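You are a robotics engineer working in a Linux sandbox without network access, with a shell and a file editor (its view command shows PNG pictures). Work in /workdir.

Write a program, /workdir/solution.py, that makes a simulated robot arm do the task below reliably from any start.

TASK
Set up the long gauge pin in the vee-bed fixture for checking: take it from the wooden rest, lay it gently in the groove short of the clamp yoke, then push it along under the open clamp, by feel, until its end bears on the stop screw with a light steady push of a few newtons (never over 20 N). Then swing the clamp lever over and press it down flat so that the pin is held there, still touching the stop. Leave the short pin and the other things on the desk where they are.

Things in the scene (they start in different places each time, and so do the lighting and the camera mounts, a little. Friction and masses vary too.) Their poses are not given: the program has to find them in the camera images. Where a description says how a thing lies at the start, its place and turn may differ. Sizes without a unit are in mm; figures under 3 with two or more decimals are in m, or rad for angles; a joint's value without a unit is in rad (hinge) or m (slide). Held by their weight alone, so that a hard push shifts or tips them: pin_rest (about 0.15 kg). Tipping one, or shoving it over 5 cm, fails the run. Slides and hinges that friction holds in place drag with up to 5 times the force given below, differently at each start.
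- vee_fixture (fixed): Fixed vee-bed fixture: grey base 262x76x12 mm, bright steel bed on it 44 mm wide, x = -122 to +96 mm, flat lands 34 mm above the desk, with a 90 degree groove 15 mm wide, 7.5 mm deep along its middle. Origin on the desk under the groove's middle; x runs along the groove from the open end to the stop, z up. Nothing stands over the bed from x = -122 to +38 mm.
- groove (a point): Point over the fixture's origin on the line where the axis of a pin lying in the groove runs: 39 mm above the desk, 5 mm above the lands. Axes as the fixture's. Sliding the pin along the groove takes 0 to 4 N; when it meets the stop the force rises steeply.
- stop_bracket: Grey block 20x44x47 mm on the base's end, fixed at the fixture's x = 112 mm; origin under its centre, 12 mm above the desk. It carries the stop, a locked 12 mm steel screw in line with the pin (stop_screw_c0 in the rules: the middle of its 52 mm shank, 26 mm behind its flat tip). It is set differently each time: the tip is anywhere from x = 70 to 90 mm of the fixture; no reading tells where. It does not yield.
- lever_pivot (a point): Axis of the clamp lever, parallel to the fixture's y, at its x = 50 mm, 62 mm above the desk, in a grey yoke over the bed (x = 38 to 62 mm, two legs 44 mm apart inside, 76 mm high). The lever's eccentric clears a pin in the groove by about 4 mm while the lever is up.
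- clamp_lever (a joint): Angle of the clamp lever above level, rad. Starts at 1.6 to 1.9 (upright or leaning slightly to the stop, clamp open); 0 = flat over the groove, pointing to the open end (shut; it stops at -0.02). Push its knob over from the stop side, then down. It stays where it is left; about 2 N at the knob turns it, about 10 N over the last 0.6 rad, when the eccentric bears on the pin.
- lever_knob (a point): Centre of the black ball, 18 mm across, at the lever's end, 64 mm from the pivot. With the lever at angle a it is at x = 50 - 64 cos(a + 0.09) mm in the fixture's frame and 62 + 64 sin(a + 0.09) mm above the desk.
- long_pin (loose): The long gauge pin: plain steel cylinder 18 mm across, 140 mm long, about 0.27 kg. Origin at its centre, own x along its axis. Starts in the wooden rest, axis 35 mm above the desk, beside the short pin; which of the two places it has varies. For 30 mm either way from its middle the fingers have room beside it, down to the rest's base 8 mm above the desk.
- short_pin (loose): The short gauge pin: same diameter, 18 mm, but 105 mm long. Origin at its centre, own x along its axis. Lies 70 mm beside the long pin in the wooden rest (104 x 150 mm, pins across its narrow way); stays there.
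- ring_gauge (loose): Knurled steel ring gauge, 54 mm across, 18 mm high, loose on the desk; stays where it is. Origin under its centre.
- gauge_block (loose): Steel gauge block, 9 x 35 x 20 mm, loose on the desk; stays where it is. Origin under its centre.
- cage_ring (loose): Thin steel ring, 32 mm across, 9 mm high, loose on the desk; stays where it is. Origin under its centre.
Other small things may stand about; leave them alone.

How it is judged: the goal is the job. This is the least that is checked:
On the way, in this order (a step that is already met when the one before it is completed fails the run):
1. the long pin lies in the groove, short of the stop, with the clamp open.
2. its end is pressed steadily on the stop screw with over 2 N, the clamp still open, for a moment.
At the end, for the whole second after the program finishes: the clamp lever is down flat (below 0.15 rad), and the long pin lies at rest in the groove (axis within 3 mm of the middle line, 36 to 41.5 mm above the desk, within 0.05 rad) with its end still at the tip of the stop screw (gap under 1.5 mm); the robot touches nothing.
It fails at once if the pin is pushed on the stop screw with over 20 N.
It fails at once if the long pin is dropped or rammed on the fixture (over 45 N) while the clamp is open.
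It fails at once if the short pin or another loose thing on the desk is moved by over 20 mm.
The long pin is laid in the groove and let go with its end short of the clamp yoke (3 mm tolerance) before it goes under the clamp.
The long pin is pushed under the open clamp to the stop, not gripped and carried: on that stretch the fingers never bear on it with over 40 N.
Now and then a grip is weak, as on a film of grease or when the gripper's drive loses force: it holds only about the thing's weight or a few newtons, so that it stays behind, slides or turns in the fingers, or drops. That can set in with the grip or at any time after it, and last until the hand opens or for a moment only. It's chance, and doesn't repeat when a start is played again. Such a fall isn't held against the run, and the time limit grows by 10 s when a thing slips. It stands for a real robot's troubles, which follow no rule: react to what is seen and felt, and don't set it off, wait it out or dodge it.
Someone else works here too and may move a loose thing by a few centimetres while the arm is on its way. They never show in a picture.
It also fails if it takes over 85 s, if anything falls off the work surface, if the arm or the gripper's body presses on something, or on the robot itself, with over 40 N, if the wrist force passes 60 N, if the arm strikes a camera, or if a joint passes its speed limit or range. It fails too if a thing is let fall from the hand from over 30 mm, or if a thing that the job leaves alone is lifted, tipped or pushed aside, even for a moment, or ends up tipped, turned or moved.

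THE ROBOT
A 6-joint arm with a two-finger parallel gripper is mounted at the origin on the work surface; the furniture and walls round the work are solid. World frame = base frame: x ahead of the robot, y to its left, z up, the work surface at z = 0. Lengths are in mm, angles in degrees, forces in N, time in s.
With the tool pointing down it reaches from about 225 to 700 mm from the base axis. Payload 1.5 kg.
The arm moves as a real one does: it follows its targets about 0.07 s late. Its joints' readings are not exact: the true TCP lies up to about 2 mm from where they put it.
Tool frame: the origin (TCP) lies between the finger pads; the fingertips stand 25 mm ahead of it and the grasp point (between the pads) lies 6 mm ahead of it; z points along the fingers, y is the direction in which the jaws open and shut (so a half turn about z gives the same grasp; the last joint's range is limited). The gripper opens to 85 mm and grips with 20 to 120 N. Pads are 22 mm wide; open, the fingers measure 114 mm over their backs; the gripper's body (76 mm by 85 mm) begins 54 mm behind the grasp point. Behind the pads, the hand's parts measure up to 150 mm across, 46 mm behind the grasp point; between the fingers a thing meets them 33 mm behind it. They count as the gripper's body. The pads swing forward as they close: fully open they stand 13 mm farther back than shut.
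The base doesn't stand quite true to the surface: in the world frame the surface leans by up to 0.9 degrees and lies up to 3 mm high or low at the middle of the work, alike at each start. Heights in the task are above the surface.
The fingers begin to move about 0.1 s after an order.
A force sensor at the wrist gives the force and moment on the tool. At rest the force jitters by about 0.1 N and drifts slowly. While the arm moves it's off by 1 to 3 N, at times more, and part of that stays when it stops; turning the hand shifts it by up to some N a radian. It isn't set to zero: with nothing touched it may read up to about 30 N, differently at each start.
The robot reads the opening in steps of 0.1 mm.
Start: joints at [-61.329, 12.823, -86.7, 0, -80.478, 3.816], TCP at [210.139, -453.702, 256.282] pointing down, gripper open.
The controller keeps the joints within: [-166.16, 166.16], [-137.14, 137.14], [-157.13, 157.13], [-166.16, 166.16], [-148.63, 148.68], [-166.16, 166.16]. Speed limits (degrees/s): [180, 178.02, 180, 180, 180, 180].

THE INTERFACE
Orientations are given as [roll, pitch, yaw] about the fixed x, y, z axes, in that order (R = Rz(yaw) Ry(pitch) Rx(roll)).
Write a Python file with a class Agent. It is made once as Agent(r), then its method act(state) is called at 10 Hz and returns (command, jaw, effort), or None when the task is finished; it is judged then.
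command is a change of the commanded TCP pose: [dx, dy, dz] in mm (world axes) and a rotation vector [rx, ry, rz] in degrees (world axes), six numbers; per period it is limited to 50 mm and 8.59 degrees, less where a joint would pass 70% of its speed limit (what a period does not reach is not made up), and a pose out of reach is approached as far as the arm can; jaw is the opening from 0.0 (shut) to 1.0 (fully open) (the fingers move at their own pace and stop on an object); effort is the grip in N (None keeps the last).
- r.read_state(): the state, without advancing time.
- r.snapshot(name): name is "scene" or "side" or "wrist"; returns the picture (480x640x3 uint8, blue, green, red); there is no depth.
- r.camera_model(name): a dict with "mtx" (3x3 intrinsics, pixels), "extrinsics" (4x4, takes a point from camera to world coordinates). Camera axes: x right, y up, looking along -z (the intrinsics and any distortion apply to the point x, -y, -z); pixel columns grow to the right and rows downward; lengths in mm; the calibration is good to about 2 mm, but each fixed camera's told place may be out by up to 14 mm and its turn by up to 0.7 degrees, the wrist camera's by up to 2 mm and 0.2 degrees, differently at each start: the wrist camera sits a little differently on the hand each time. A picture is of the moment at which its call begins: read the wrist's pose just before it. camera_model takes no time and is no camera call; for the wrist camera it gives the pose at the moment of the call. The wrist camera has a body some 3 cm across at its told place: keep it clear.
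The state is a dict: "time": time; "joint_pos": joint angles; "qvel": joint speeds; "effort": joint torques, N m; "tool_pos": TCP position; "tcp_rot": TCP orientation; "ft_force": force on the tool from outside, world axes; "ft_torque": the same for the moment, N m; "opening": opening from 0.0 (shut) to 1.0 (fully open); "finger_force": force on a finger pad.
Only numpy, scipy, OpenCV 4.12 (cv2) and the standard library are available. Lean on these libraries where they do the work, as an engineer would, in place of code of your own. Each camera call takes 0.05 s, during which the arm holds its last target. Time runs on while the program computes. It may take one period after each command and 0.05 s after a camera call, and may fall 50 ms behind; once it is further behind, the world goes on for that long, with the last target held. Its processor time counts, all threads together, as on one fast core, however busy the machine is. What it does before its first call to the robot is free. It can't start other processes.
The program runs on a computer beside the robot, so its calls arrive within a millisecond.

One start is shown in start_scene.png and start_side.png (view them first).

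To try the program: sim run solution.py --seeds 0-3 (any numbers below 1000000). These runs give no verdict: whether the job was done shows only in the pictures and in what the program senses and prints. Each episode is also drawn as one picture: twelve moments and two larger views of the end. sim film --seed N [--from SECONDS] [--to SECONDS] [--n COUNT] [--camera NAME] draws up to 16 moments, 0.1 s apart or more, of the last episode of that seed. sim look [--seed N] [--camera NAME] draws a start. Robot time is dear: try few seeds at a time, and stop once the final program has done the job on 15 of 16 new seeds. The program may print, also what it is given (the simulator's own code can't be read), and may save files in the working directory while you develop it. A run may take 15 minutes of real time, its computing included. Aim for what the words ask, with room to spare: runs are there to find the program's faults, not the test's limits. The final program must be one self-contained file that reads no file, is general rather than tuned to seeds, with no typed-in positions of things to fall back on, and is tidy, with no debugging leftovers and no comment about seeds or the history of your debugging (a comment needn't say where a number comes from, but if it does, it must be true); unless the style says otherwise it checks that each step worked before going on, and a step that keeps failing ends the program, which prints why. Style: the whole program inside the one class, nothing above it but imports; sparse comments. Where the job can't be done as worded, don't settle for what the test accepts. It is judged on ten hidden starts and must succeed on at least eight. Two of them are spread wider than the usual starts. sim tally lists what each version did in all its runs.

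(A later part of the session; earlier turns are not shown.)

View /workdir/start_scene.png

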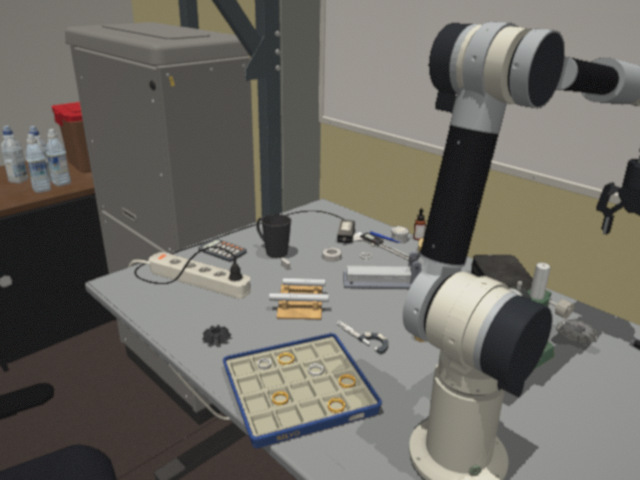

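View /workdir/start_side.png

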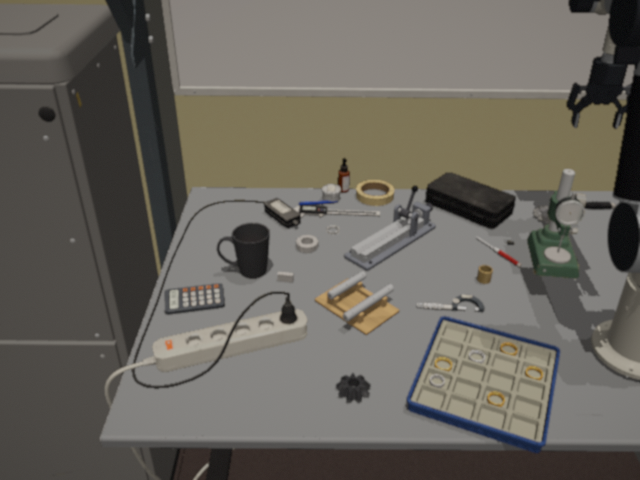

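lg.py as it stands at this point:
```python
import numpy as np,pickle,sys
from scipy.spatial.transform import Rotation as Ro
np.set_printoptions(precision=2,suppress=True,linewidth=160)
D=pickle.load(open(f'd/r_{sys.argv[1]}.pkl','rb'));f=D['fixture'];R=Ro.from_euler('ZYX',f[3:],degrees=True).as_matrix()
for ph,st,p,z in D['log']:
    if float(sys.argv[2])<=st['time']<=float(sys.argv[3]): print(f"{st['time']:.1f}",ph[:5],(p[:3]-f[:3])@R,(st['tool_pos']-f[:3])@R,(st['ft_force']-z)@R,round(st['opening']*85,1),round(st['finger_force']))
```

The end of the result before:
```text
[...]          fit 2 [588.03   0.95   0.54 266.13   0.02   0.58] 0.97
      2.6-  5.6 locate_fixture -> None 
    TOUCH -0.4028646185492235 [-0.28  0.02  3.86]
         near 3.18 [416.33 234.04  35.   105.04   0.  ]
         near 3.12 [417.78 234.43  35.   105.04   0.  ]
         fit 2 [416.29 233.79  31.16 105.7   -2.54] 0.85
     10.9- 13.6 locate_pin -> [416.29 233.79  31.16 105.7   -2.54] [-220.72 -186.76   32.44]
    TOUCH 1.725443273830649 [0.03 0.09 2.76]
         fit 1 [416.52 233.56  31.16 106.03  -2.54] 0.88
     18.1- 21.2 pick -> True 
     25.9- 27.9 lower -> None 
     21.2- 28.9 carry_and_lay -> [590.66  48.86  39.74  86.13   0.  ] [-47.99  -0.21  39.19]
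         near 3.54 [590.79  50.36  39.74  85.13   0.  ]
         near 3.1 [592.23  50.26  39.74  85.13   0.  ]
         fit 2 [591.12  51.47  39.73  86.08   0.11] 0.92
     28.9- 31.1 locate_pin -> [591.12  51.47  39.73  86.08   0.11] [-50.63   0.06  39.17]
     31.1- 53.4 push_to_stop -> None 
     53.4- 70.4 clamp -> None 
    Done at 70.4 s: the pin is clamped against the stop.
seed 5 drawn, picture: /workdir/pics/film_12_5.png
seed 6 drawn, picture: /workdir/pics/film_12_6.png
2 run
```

```bash
cd /workdir; python3 lg.py 9469 20.4 22.4;python3 lg.py 9469 26.6 27.8; echo; python3 lg.py 6980 20.6 22 ;python3 lg.py 6980 27 28.2; echo;  python3 lg.py 9469 33 48 | awk 'NR%6==0'; python3 lg.py 9469 48 50.6;  python3 lg.py 9469 54 67 | awk 'NR%2==0'
```

View /workdir/pics/film_12_5.png

```text
20.5 pick [-181.72 -192.54   54.53] [-181.61 -192.47   55.03] [0.   0.04 0.06] 42.0 0
20.6 pick [-181.72 -192.54   54.53] [-181.48 -192.39   55.02] [-0.18  0.23  0.14] 42.0 0
20.7 pick [-181.72 -192.54   54.53] [-181.46 -192.38   55.01] [ 0.12  0.03 -0.12] 28.8 0
20.8 pick [-181.72 -192.54   54.53] [-181.46 -192.29   55.15] [ 1.93 -1.09  9.17] 15.6 50
20.9 carry [-181.72 -192.54   54.87] [-181.44 -192.28   55.13] [ 1.21 -1.06  9.5 ] 15.6 50
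21.0 carry [-181.72 -192.53   55.78] [-181.43 -192.28   55.13] [ 1.18 -1.02  9.33] 15.6 50
21.1 carry [-181.72 -192.52   57.03] [-181.43 -192.28   55.13] [ 1.18 -1.05  9.43] 15.6 50
21.2 carry [-181.73 -192.51   58.28] [-181.43 -192.28   55.12] [ 1.2  -1.03  9.41] 15.6 50
21.3 carry [-181.73 -192.5    59.2 ] [-181.43 -192.28   55.13] [ 1.23 -1.11  9.45] 15.6 50
21.4 carry [-181.73 -192.5    59.53] [-181.4  -192.34   55.3 ] [-0.52  1.9  -0.16] 15.6 49
21.5 carry [-181.73 -192.49   61.27] [-180.66 -193.38   56.05] [ 0.14 -0.27 -3.27] 15.6 49
21.6 carry [-181.74 -192.45   66.03] [-180.46 -193.64   57.66] [ 0.31 -0.42 -2.87] 15.6 49
21.7 carry [-181.75 -192.4    72.52] [-179.9  -194.39   60.7 ] [ 0.08 -0.22 -3.57] 15.6 49
21.8 carry [-181.75 -192.35   79.02] [-179.75 -194.54   66.62] [-0.87  0.98 -3.15] 15.6 49
21.9 carry [-181.76 -192.31   83.78] [-180.73 -193.14   74.73] [-0.42  0.43 -2.66] 15.6 49
22.0 carry [-181.76 -192.3    85.52] [-181.28 -192.34   81.59] [ 0.59  0.12 -2.53] 15.6 49
22.1 carry [-180.3 -190.2   85.5] [-181.47 -192.06   85.54] [-0.7   0.46 -2.96] 15.6 49
22.2 carry [-175.98 -183.98   85.46] [-181.07 -191.51   86.59] [-0.51  0.6  -3.  ] 15.6 49
22.3 carry [-168.99 -173.92   85.39] [-179.13 -187.7    88.24] [-0.7  -0.62 -3.39] 15.6 49
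26.6 lower [-48.     0.01  61.15] [-48.4    0.26  62.03] [ 0.05  0.23 -0.13] 15.6 49
26.7 lower [-48.     0.01  60.9 ] [-48.38   0.21  61.75] [ 0.35 -0.02  0.07] 15.6 49
26.8 lower [-48.     0.    60.65] [-48.38   0.18  61.52] [ 0.29 -0.4   0.31] 15.6 49
26.9 lower [-48.    0.   60.4] [-48.38   0.16  61.28] [ 0.04 -0.34  0.64] 15.6 49
27.0 lower [-48.    -0.    60.15] [-48.37   0.13  61.04] [-0.04 -0.51  0.82] 15.6 49
27.1 lower [-48.   -0.   59.9] [-48.37   0.12  60.8 ] [ 0.14 -0.55  1.26] 15.6 49
27.2 lower [-48.    -0.13  59.65] [-48.37   0.1   60.58] [-0.1  -1.27  2.32] 15.6 49
27.3 lower [-48.   -0.3  59.4] [-48.36   0.08  60.54] [ 0.11 -1.63  3.38] 15.6 49
27.4 carry [-48.   -0.3  59.4] [-48.37   0.01  60.41] [-0.12 -2.83  8.59] 15.6 50
27.5 carry [-48.   -0.3  59.4] [-48.36   0.02  60.4 ] [-0.27 -3.59 11.29] 15.6 50
27.6 carry [-48.   -0.3  59.4] [-48.34   0.64  60.1 ] [0.61 0.34 3.23] 29.0 0
27.7 carry [-48.   -0.3  59.4] [-48.31   0.54  60.01] [0.4  0.04 3.09] 41.7 0

20.6 pick [-219.64 -185.98   53.42] [-219.39 -185.93   53.56] [ 0.25 -0.1   0.3 ] 42.0 0
20.7 pick [-219.64 -185.98   53.42] [-219.42 -185.95   53.55] [ 0.18 -0.16  0.15] 42.0 0
20.8 pick [-219.64 -185.98   53.42] [-219.43 -185.97   53.54] [ 0.16 -0.03  0.17] 42.0 0
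20.9 pick [-219.64 -185.98   53.42] [-219.44 -185.99   53.54] [ 0.1  -0.03  0.18] 42.0 0
21.1 pick [-219.64 -185.98   53.42] [-219.46 -185.99   53.54] [ 0.25  0.04 -0.04] 28.8 0
21.1 pick [-219.64 -185.98   53.42] [-219.52 -185.86   53.66] [ 1.52 -0.44  8.33] 15.8 51
21.2 carry [-219.64 -185.98   53.75] [-219.52 -185.87   53.64] [ 1.07 -0.34  8.29] 15.8 50
21.4 carry [-219.64 -185.97   54.67] [-219.51 -185.87   53.65] [ 1.1  -0.39  8.37] 15.8 50
21.4 carry [-219.65 -185.96   55.92] [-219.51 -185.88   53.63] [ 1.11 -0.38  8.33] 15.8 50
21.6 carry [-219.65 -185.94   57.17] [-219.52 -185.87   53.64] [ 1.05 -0.19  8.35] 15.8 50
21.6 carry [-219.65 -185.94   58.08] [-219.52 -185.87   53.64] [ 1.13 -0.34  8.28] 15.8 50
21.8 carry [-219.65 -185.93   58.42] [-219.45 -185.98   53.85] [-0.35  1.21 -1.03] 15.8 49
21.9 carry [-219.65 -185.91   60.27] [-218.88 -186.88   54.83] [-0.35  0.29 -1.84] 15.8 49
21.9 carry [-219.65 -185.86   65.32] [-218.57 -187.36   56.44] [-1.11  0.18 -2.38] 15.8 49
27.1 lower [-48.     0.01  61.15] [-48.24   0.15  62.04] [0.06 0.12 0.11] 15.8 49
27.1 lower [-48.     0.01  60.9 ] [-48.23   0.17  61.78] [-0.06  0.24  0.12] 15.8 49
27.2 lower [-48.     0.    60.65] [-48.23   0.23  61.57] [0.29 0.15 0.59] 15.8 49
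27.4 lower [-48.    0.   60.4] [-48.25   0.25  61.36] [0.64 0.28 0.91] 15.8 49
27.4 lower [-48.    -0.    60.15] [-48.26   0.25  61.13] [0.35 0.21 1.14] 15.8 49
27.6 lower [-48.   -0.   59.9] [-48.25   0.25  60.91] [0.33 0.23 1.6 ] 15.8 49
27.6 lower [-48.    -0.01  59.65] [-48.24   0.27  60.69] [0.52 0.45 2.01] 15.8 49
27.8 lower [-48.    -0.01  59.4 ] [-48.23   0.26  60.44] [0.73 0.02 2.52] 15.8 50
27.9 lower [-48.    -0.01  59.15] [-48.23   0.28  60.21] [ 0.87 -0.02  2.96] 15.8 50
27.9 carry [-48.    -0.01  59.15] [-48.23   0.27  59.97] [1.13 0.22 3.51] 15.8 50
28.1 carry [-48.    -0.01  59.15] [-48.23   0.27  59.79] [1.07 0.21 3.84] 15.8 50
28.1 carry [-48.    -0.01  59.15] [-48.22   0.04  59.51] [ 0.08 -0.18  2.77] 29.0 0

33.5 push_ [-139.27   -0.     62.  ] [-138.97    1.01   63.71] [ 0.02 -0.03 -0.3 ] 0.0 0
34.1 push_ [-139.27   -0.     62.  ] [-138.65    0.2    62.26] [-0.36  0.12  0.03] 0.0 0
34.7 push_ [-136.33   -0.     62.  ] [-138.11   -0.5    61.36] [0.27 0.15 0.14] 0.0 0
35.3 push_ [-122.72    0.     62.  ] [-127.37   -0.43   61.18] [-0.08  0.25 -0.65] 0.0 0
35.9 push_ [-104.54   -0.     62.  ] [-109.19   -0.11   61.91] [-0.71  0.18 -0.9 ] 0.0 0
36.5 push_ [-90.94   0.    62.  ] [-93.63   0.01  62.04] [-0.46  0.27  0.02] 0.0 0
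37.1 push_ [-87.76  -0.    62.  ] [-88.    -0.03  62.05] [-1.02  0.43  0.47] 0.0 1
37.7 push_ [-87.04   0.    62.  ] [-87.2   -0.18  61.92] [-0.97  0.59  0.8 ] 0.0 1
38.3 push_ [-86.32  -0.    62.  ] [-86.53  -0.19  61.88] [-1.15 -0.1   0.71] -0.0 1
38.9 push_ [-85.6   0.   62. ] [-85.73  -0.16  61.86] [-0.94 -0.73  0.82] -0.0 1
39.5 push_ [-84.88  -0.    62.  ] [-84.83  -0.14  61.87] [-1.11 -0.47  0.36] -0.0 1
40.1 push_ [-84.16   0.    62.  ] [-84.16  -0.05  61.9 ] [-0.83 -0.62 -0.2 ] 0.0 0
40.7 push_ [-83.44  -0.    62.  ] [-83.42  -0.03  61.93] [-0.77 -0.42 -0.49] 0.0 0
41.3 push_ [-82.72   0.    62.  ] [-82.69  -0.04  61.95] [-0.6  -0.26 -0.55] 0.0 0
41.9 push_ [-82.  -0.  62.] [-81.98  -0.03  61.96] [-0.61 -0.11 -0.61] 0.0 0
42.5 push_ [-81.28   0.    62.  ] [-81.55  -0.03  62.03] [-0.66 -0.46 -0.87] 0.0 0
43.1 push_ [-80.56   0.    62.  ] [-80.85  -0.13  62.01] [-1.18 -0.52  0.84] 0.0 1
43.7 push_ [-79.84  -0.    62.  ] [-80.12  -0.06  61.9 ] [-1.42 -0.45  1.21] 0.0 1
44.3 push_ [-79.12   0.    62.  ] [-79.12  -0.25  61.83] [-0.45  0.22 -0.55] 0.0 0
44.9 push_ [-78.4  -0.   62. ] [-78.64  -0.16  61.83] [-0.83 -0.81 -0.36] 0.0 0
45.5 push_ [-77.68   0.    62.  ] [-77.97  -0.06  62.05] [-0.98 -1.1   0.14] 0.0 0
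46.1 push_ [-76.96  -0.    62.  ] [-77.19  -0.1   61.86] [-1.26  0.28  1.15] 0.0 1
46.7 push_ [-76.24   0.    62.  ] [-76.44  -0.15  61.83] [-0.52 -0.61 -0.64] 0.0 0
47.3 push_ [-75.52  -0.    62.  ] [-75.65  -0.14  62.09] [-0.68 -0.02 -0.83] 0.0 0
47.9 push_ [-74.8   0.   62. ] [-75.1   -0.11  62.06] [-1.62 -0.4   1.14] 0.0 1
48.0 push_ [-74.68   0.    62.  ] [-74.99  -0.11  62.04] [-1.55 -0.23  1.59] 0.0 1
48.1 push_ [-74.56  -0.    62.  ] [-74.84  -0.12  62.  ] [-1.63  0.06  1.71] 0.0 1
48.2 push_ [-74.44  -0.    62.  ] [-74.66  -0.16  61.93] [-1.41  0.4   1.4 ] 0.0 1
48.3 push_ [-74.32   0.    62.  ] [-74.5   -0.15  61.81] [-1.31 -0.33  1.48] 0.0 1
48.4 push_ [-74.2   0.   62. ] [-74.43  -0.15  61.75] [-1.42 -0.31  1.75] 0.0 1
48.5 push_ [-74.08  -0.    62.  ] [-74.31  -0.15  61.73] [-1.33 -0.1   1.47] 0.0 1
48.6 push_ [-73.96  -0.    62.  ] [-74.02  -0.23  61.83] [-0.58  0.02 -0.4 ] 0.0 0
48.7 push_ [-73.84   0.    62.  ] [-73.92  -0.24  61.85] [-1.32  0.15 -0.81] 0.0 1
48.8 push_ [-73.72   0.    62.  ] [-73.92  -0.23  61.85] [-1.29  0.12 -0.68] 0.0 1
48.9 push_ [-73.6  -0.   62. ] [-73.93  -0.24  61.84] [-1.26 -0.06 -0.77] 0.0 1
49.0 push_ [-73.48  -0.    62.  ] [-73.93  -0.23  61.86] [-1.34  0.02 -0.75] 0.0 1
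49.1 push_ [-73.45   0.    62.  ] [-73.87  -0.23  61.83] [-3.62 -0.34 -0.69] 0.0 2
49.2 push_ [-73.41  -0.    62.  ] [-73.88  -0.21  61.86] [-3.86 -0.43 -0.79] 0.0 2
49.3 push_ [-73.38   0.    62.  ] [-73.88  -0.22  61.85] [-3.71 -0.47 -0.74] 0.0 2
49.4 push_ [-73.35  -0.    62.  ] [-73.87  -0.22  61.85] [-3.76 -0.38 -0.75] 0.0 2
49.5 push_ [-73.33   0.    62.  ] [-73.85  -0.14  61.85] [-5.44 -2.1   0.18] 0.0 3
49.6 push_ [-73.31   0.    62.  ] [-73.84  -0.1   61.98] [-5.65 -0.89 -1.28] 0.0 3
49.7 push_ [-73.3  -0.   62. ] [-73.84  -0.07  62.03] [-5.47 -0.69 -1.32] 0.0 3
49.8 push_ [-73.28  -0.    62.  ] [-73.84  -0.07  62.02] [-5.5  -0.64 -1.33] 0.0 3
49.9 push_ [-73.26  -0.    62.  ] [-73.83  -0.06  62.04] [-5.38 -0.57 -1.26] 0.0 3
50.0 push_ [-73.25   0.    62.  ] [-73.83  -0.07  62.03] [-5.49 -0.67 -1.45] 0.0 3
50.1 push_ [-73.23   0.    62.  ] [-73.83  -0.07  62.03] [-5.35 -0.67 -1.38] 0.0 3
50.2 push_ [-73.21   0.    62.  ] [-73.84  -0.08  62.03] [-5.5  -0.64 -1.31] 0.0 3
50.3 push_ [-73.2   0.   62. ] [-73.83  -0.08  62.02] [-5.41 -0.73 -1.39] 0.0 3
50.4 push_ [-73.18  -0.    62.  ] [-73.84  -0.07  62.04] [-5.4  -0.67 -1.31] 0.0 3
50.5 push_ [-73.16   0.    62.  ] [-73.83  -0.07  62.03] [-5.48 -0.63 -1.28] 0.0 3
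54.1 clamp [103.07  -0.   129.06] [103.5   -0.28 128.54] [ 0.12 -0.22  0.13] 0.0 0
54.3 clamp [103.07  -0.   129.06] [103.24  -0.29 128.5 ] [ 0.05 -0.2   0.21] 0.0 0
54.5 clamp [ 99.54   0.   131.89] [103.14  -0.3  128.48] [0.45 0.12 0.1 ] 0.0 0
54.7 clamp [ 95.8    0.   134.41] [ 99.32  -0.79 129.52] [ 0.7  -0.15 -0.88] 0.0 0
54.9 clamp [ 91.89  -0.   136.67] [ 94.97  -0.14 134.04] [ 2.21 -0.3  -1.98] 0.0 1
55.1 clamp [ 87.84  -0.   138.63] [ 91.05  -0.15 136.93] [ 2.08 -0.27 -2.17] -0.0 1
55.3 clamp [ 83.64   0.   140.24] [ 86.77  -0.02 139.23] [ 2.13 -0.51 -2.47] -0.0 1
55.5 clamp [ 79.36   0.   141.58] [ 82.47   0.05 140.91] [ 2.37 -0.75 -1.73] -0.0 1
55.7 clamp [ 75.    0.  142.6] [ 77.97   0.05 142.19] [ 1.78 -1.22 -2.27] -0.0 1
55.9 clamp [ 70.58   0.   143.38] [ 73.57   0.06 143.16] [ 1.72 -1.6  -1.9 ] -0.0 1
56.1 clamp [ 66.14   0.   144.24] [ 69.14   0.12 143.96] [ 2.34 -0.94 -2.6 ] -0.0 1
56.3 clamp [ 61.7    0.   144.75] [ 64.71   0.21 144.8 ] [ 2.57 -0.36 -3.1 ] -0.0 1
56.5 clamp [ 57.28   0.   144.94] [ 60.28   0.21 145.24] [ 2.49 -0.54 -3.06] 0.0 1
56.7 clamp [ 52.91  -0.   144.81] [ 55.89   0.18 145.43] [ 2.16  0.29 -3.38] 0.0 1
56.9 clamp [ 48.42  -0.   144.35] [ 51.53   0.16 145.53] [ 2.48 -0.15 -3.89] 0.0 1
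57.1 clamp [ 44.     0.   143.58] [ 47.02   0.12 145.68] [ 3.05 -0.09 -3.08] 0.0 1
57.3 clamp [ 39.65  -0.   142.61] [ 42.55  -0.02 145.75] [ 2.97  0.17 -1.96] 0.0 1
57.5 clamp [ 35.4  -0.  141.4] [ 38.23  -0.26 145.4 ] [ 2.56  0.27 -0.69] 0.0 1
57.7 clamp [ 31.21  -0.   140.06] [ 33.72   0.04 142.92] [ 1.15 -1.87  2.33] -0.0 1
57.9 clamp [ 27.53  -0.   138.56] [ 29.72   0.22 140.88] [ 1.87 -2.45  0.34] -0.0 1
58.1 clamp [ 24.42   0.   136.98] [ 26.32   0.84 139.31] [ 2.64 -1.54  0.01] -0.0 1
58.3 clamp [ 21.78  -0.   135.42] [ 23.29   1.26 138.03] [ 2.46 -1.22 -0.77] 0.0 1
58.5 clamp [ 19.55  -0.   133.89] [ 20.67   1.53 136.79] [ 3.06 -0.78 -1.03] 0.0 1
58.7 clamp [ 17.62  -0.   132.49] [ 18.45   1.25 134.8 ] [2.61 1.44 0.38] 0.0 1
58.9 clamp [ 15.7    0.   131.17] [ 16.65   1.   133.17] [2.66 2.89 1.17] -0.0 1
59.1 clamp [ 13.83   0.   129.79] [ 14.82   0.52 131.55] [2.82 3.2  1.33] 0.0 1
59.3 clamp [ 12.05  -0.   128.32] [ 13.17   0.3  130.  ] [3.26 2.93 0.9 ] 0.0 2
59.5 clamp [ 10.37   0.   126.56] [ 11.56   0.18 128.41] [3.94 2.92 0.78] 0.0 2
59.7 clamp [  8.77   0.   124.75] [  9.94   0.11 126.59] [4.36 2.92 1.17] 0.0 2
59.9 clamp [  7.25   0.   122.89] [  8.35   0.01 124.75] [4.45 2.36 1.07] 0.0 2
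60.1 clamp [  5.84   0.   120.98] [  6.85  -0.03 122.87] [5.09 2.01 0.7 ] 0.0 2
60.3 clamp [  4.53  -0.   119.03] [  5.54  -0.08 120.94] [5.5  1.6  1.49] 0.0 2
60.5 clamp [  3.29   0.   117.06] [  4.27  -0.08 119.03] [5.01 1.52 1.31] 0.0 2
60.7 clamp [  2.11  -0.   115.07] [  3.02  -0.16 117.05] [4.88 1.59 1.38] 0.0 2
60.9 clamp [  1.08  -0.   113.19] [  1.69  -0.23 115.13] [3.8  0.42 2.24] 0.0 2
61.1 clamp [  0.28   0.   111.59] [  0.69  -0.17 113.22] [ 4.41 -0.09  2.35] 0.0 2
61.3 clamp [ -0.3   -0.   110.23] [ -0.02  -0.11 111.63] [ 4.56 -0.33  1.91] 0.0 2
61.5 clamp [ -0.72  -0.   109.06] [ -0.62  -0.03 110.35] [ 4.4  -0.86  1.87] -0.0 2
61.7 clamp [ -1.03  -0.   108.08] [ -1.11   0.03 109.27] [ 4.26 -1.58  1.99] -0.0 2
61.9 clamp [ -1.26  -0.   107.25] [ -1.4    0.07 108.33] [ 4.13 -1.6   2.35] -0.0 2
62.1 clamp [ -1.4   -0.   106.54] [ -1.65   0.09 107.53] [ 3.9  -1.85  1.9 ] -0.0 2
62.3 clamp [ -1.69   0.   105.98] [ -1.82   0.12 106.85] [ 3.1  -1.93  2.05] -0.0 1
62.5 clamp [ -1.93   0.   105.51] [ -2.09   0.16 106.31] [ 2.86 -1.94  1.86] -0.0 1
62.7 clamp [ -2.16  -0.   105.06] [ -2.36   0.21 105.89] [ 2.7  -1.6   1.93] -0.0 1
62.9 clamp [ -2.38  -0.   104.61] [ -2.56   0.24 105.46] [ 3.06 -1.5   2.18] -0.0 1
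63.1 clamp [ -2.6   -0.   104.16] [ -2.73   0.24 105.  ] [ 2.93 -1.27  1.9 ] -0.0 1
63.3 clamp [ -2.82  -0.   103.71] [ -2.92   0.25 104.56] [ 2.89 -1.3   1.8 ] -0.0 1
63.5 clamp [ -3.03  -0.   103.26] [ -3.15   0.28 104.14] [ 2.68 -1.15  1.87] -0.0 1
63.7 clamp [ -3.24   0.   102.81] [ -3.59   0.33 103.7 ] [ 2.94 -0.74  1.86] -0.0 1
63.9 clamp [ -3.44   0.   102.36] [ -3.79   0.31 103.23] [ 2.97 -0.29  1.93] -0.0 1
64.1 clamp [ -3.64   0.   101.9 ] [ -3.98   0.28 102.75] [ 3.05 -0.09  1.85] 0.0 1
64.3 clamp [ -3.84  -0.   101.45] [ -4.18   0.26 102.3 ] [2.58 0.   1.95] 0.0 1
64.5 clamp [ -4.     0.   100.99] [ -4.37   0.23 101.82] [2.53 0.24 2.07] 0.0 1
64.7 clamp [ -4.11   0.   100.54] [ -4.53   0.21 101.36] [2.36 0.08 1.96] 0.0 1
64.9 clamp [ -4.22   0.   100.08] [ -4.62   0.21 100.92] [2.53 0.24 2.02] 0.0 1
65.1 clamp [-4.32 -0.   99.62] [ -4.62   0.24 100.73] [ 3.16 -0.43  4.39] 0.0 2
65.3 clamp [-4.42 -0.   99.16] [ -4.63   0.34 100.56] [ 3.56 -0.82  6.59] 0.0 3
65.5 clamp [-4.52 -0.   98.7 ] [ -4.61   0.38 100.44] [ 3.91 -1.18  8.66] 0.0 4
65.7 clamp [-4.61  0.   98.24] [ -4.61   0.4  100.32] [ 4.1  -1.86 10.16] 0.0 5
65.9 clamp [-4.7  -0.   97.78] [ -4.6    0.47 100.21] [ 4.26 -2.86 12.47] 0.0 6
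66.1 clamp [ -4.74   0.02 100.42] [ -4.62   0.54 100.1 ] [ 4.56 -4.05 14.53] -0.0 7
66.3 clamp [ -4.76   0.15 117.19] [ -4.6    0.2  100.23] [3.01 1.93 9.71] 0.0 5
66.5 clamp [ -4.78   0.23 127.55] [ -5.31  -2.61 113.5 ] [-0.03 -1.24 -0.97] 0.0 0
66.7 clamp [ -4.8    0.36 143.64] [ -5.78  -0.16 128.15] [-0.21  0.51 -0.99] 0.0 0
66.9 clamp [ -4.84   0.56 169.68] [ -5.81  -0.14 148.44] [-0.56 -0.03  0.27] 28.1 0
```

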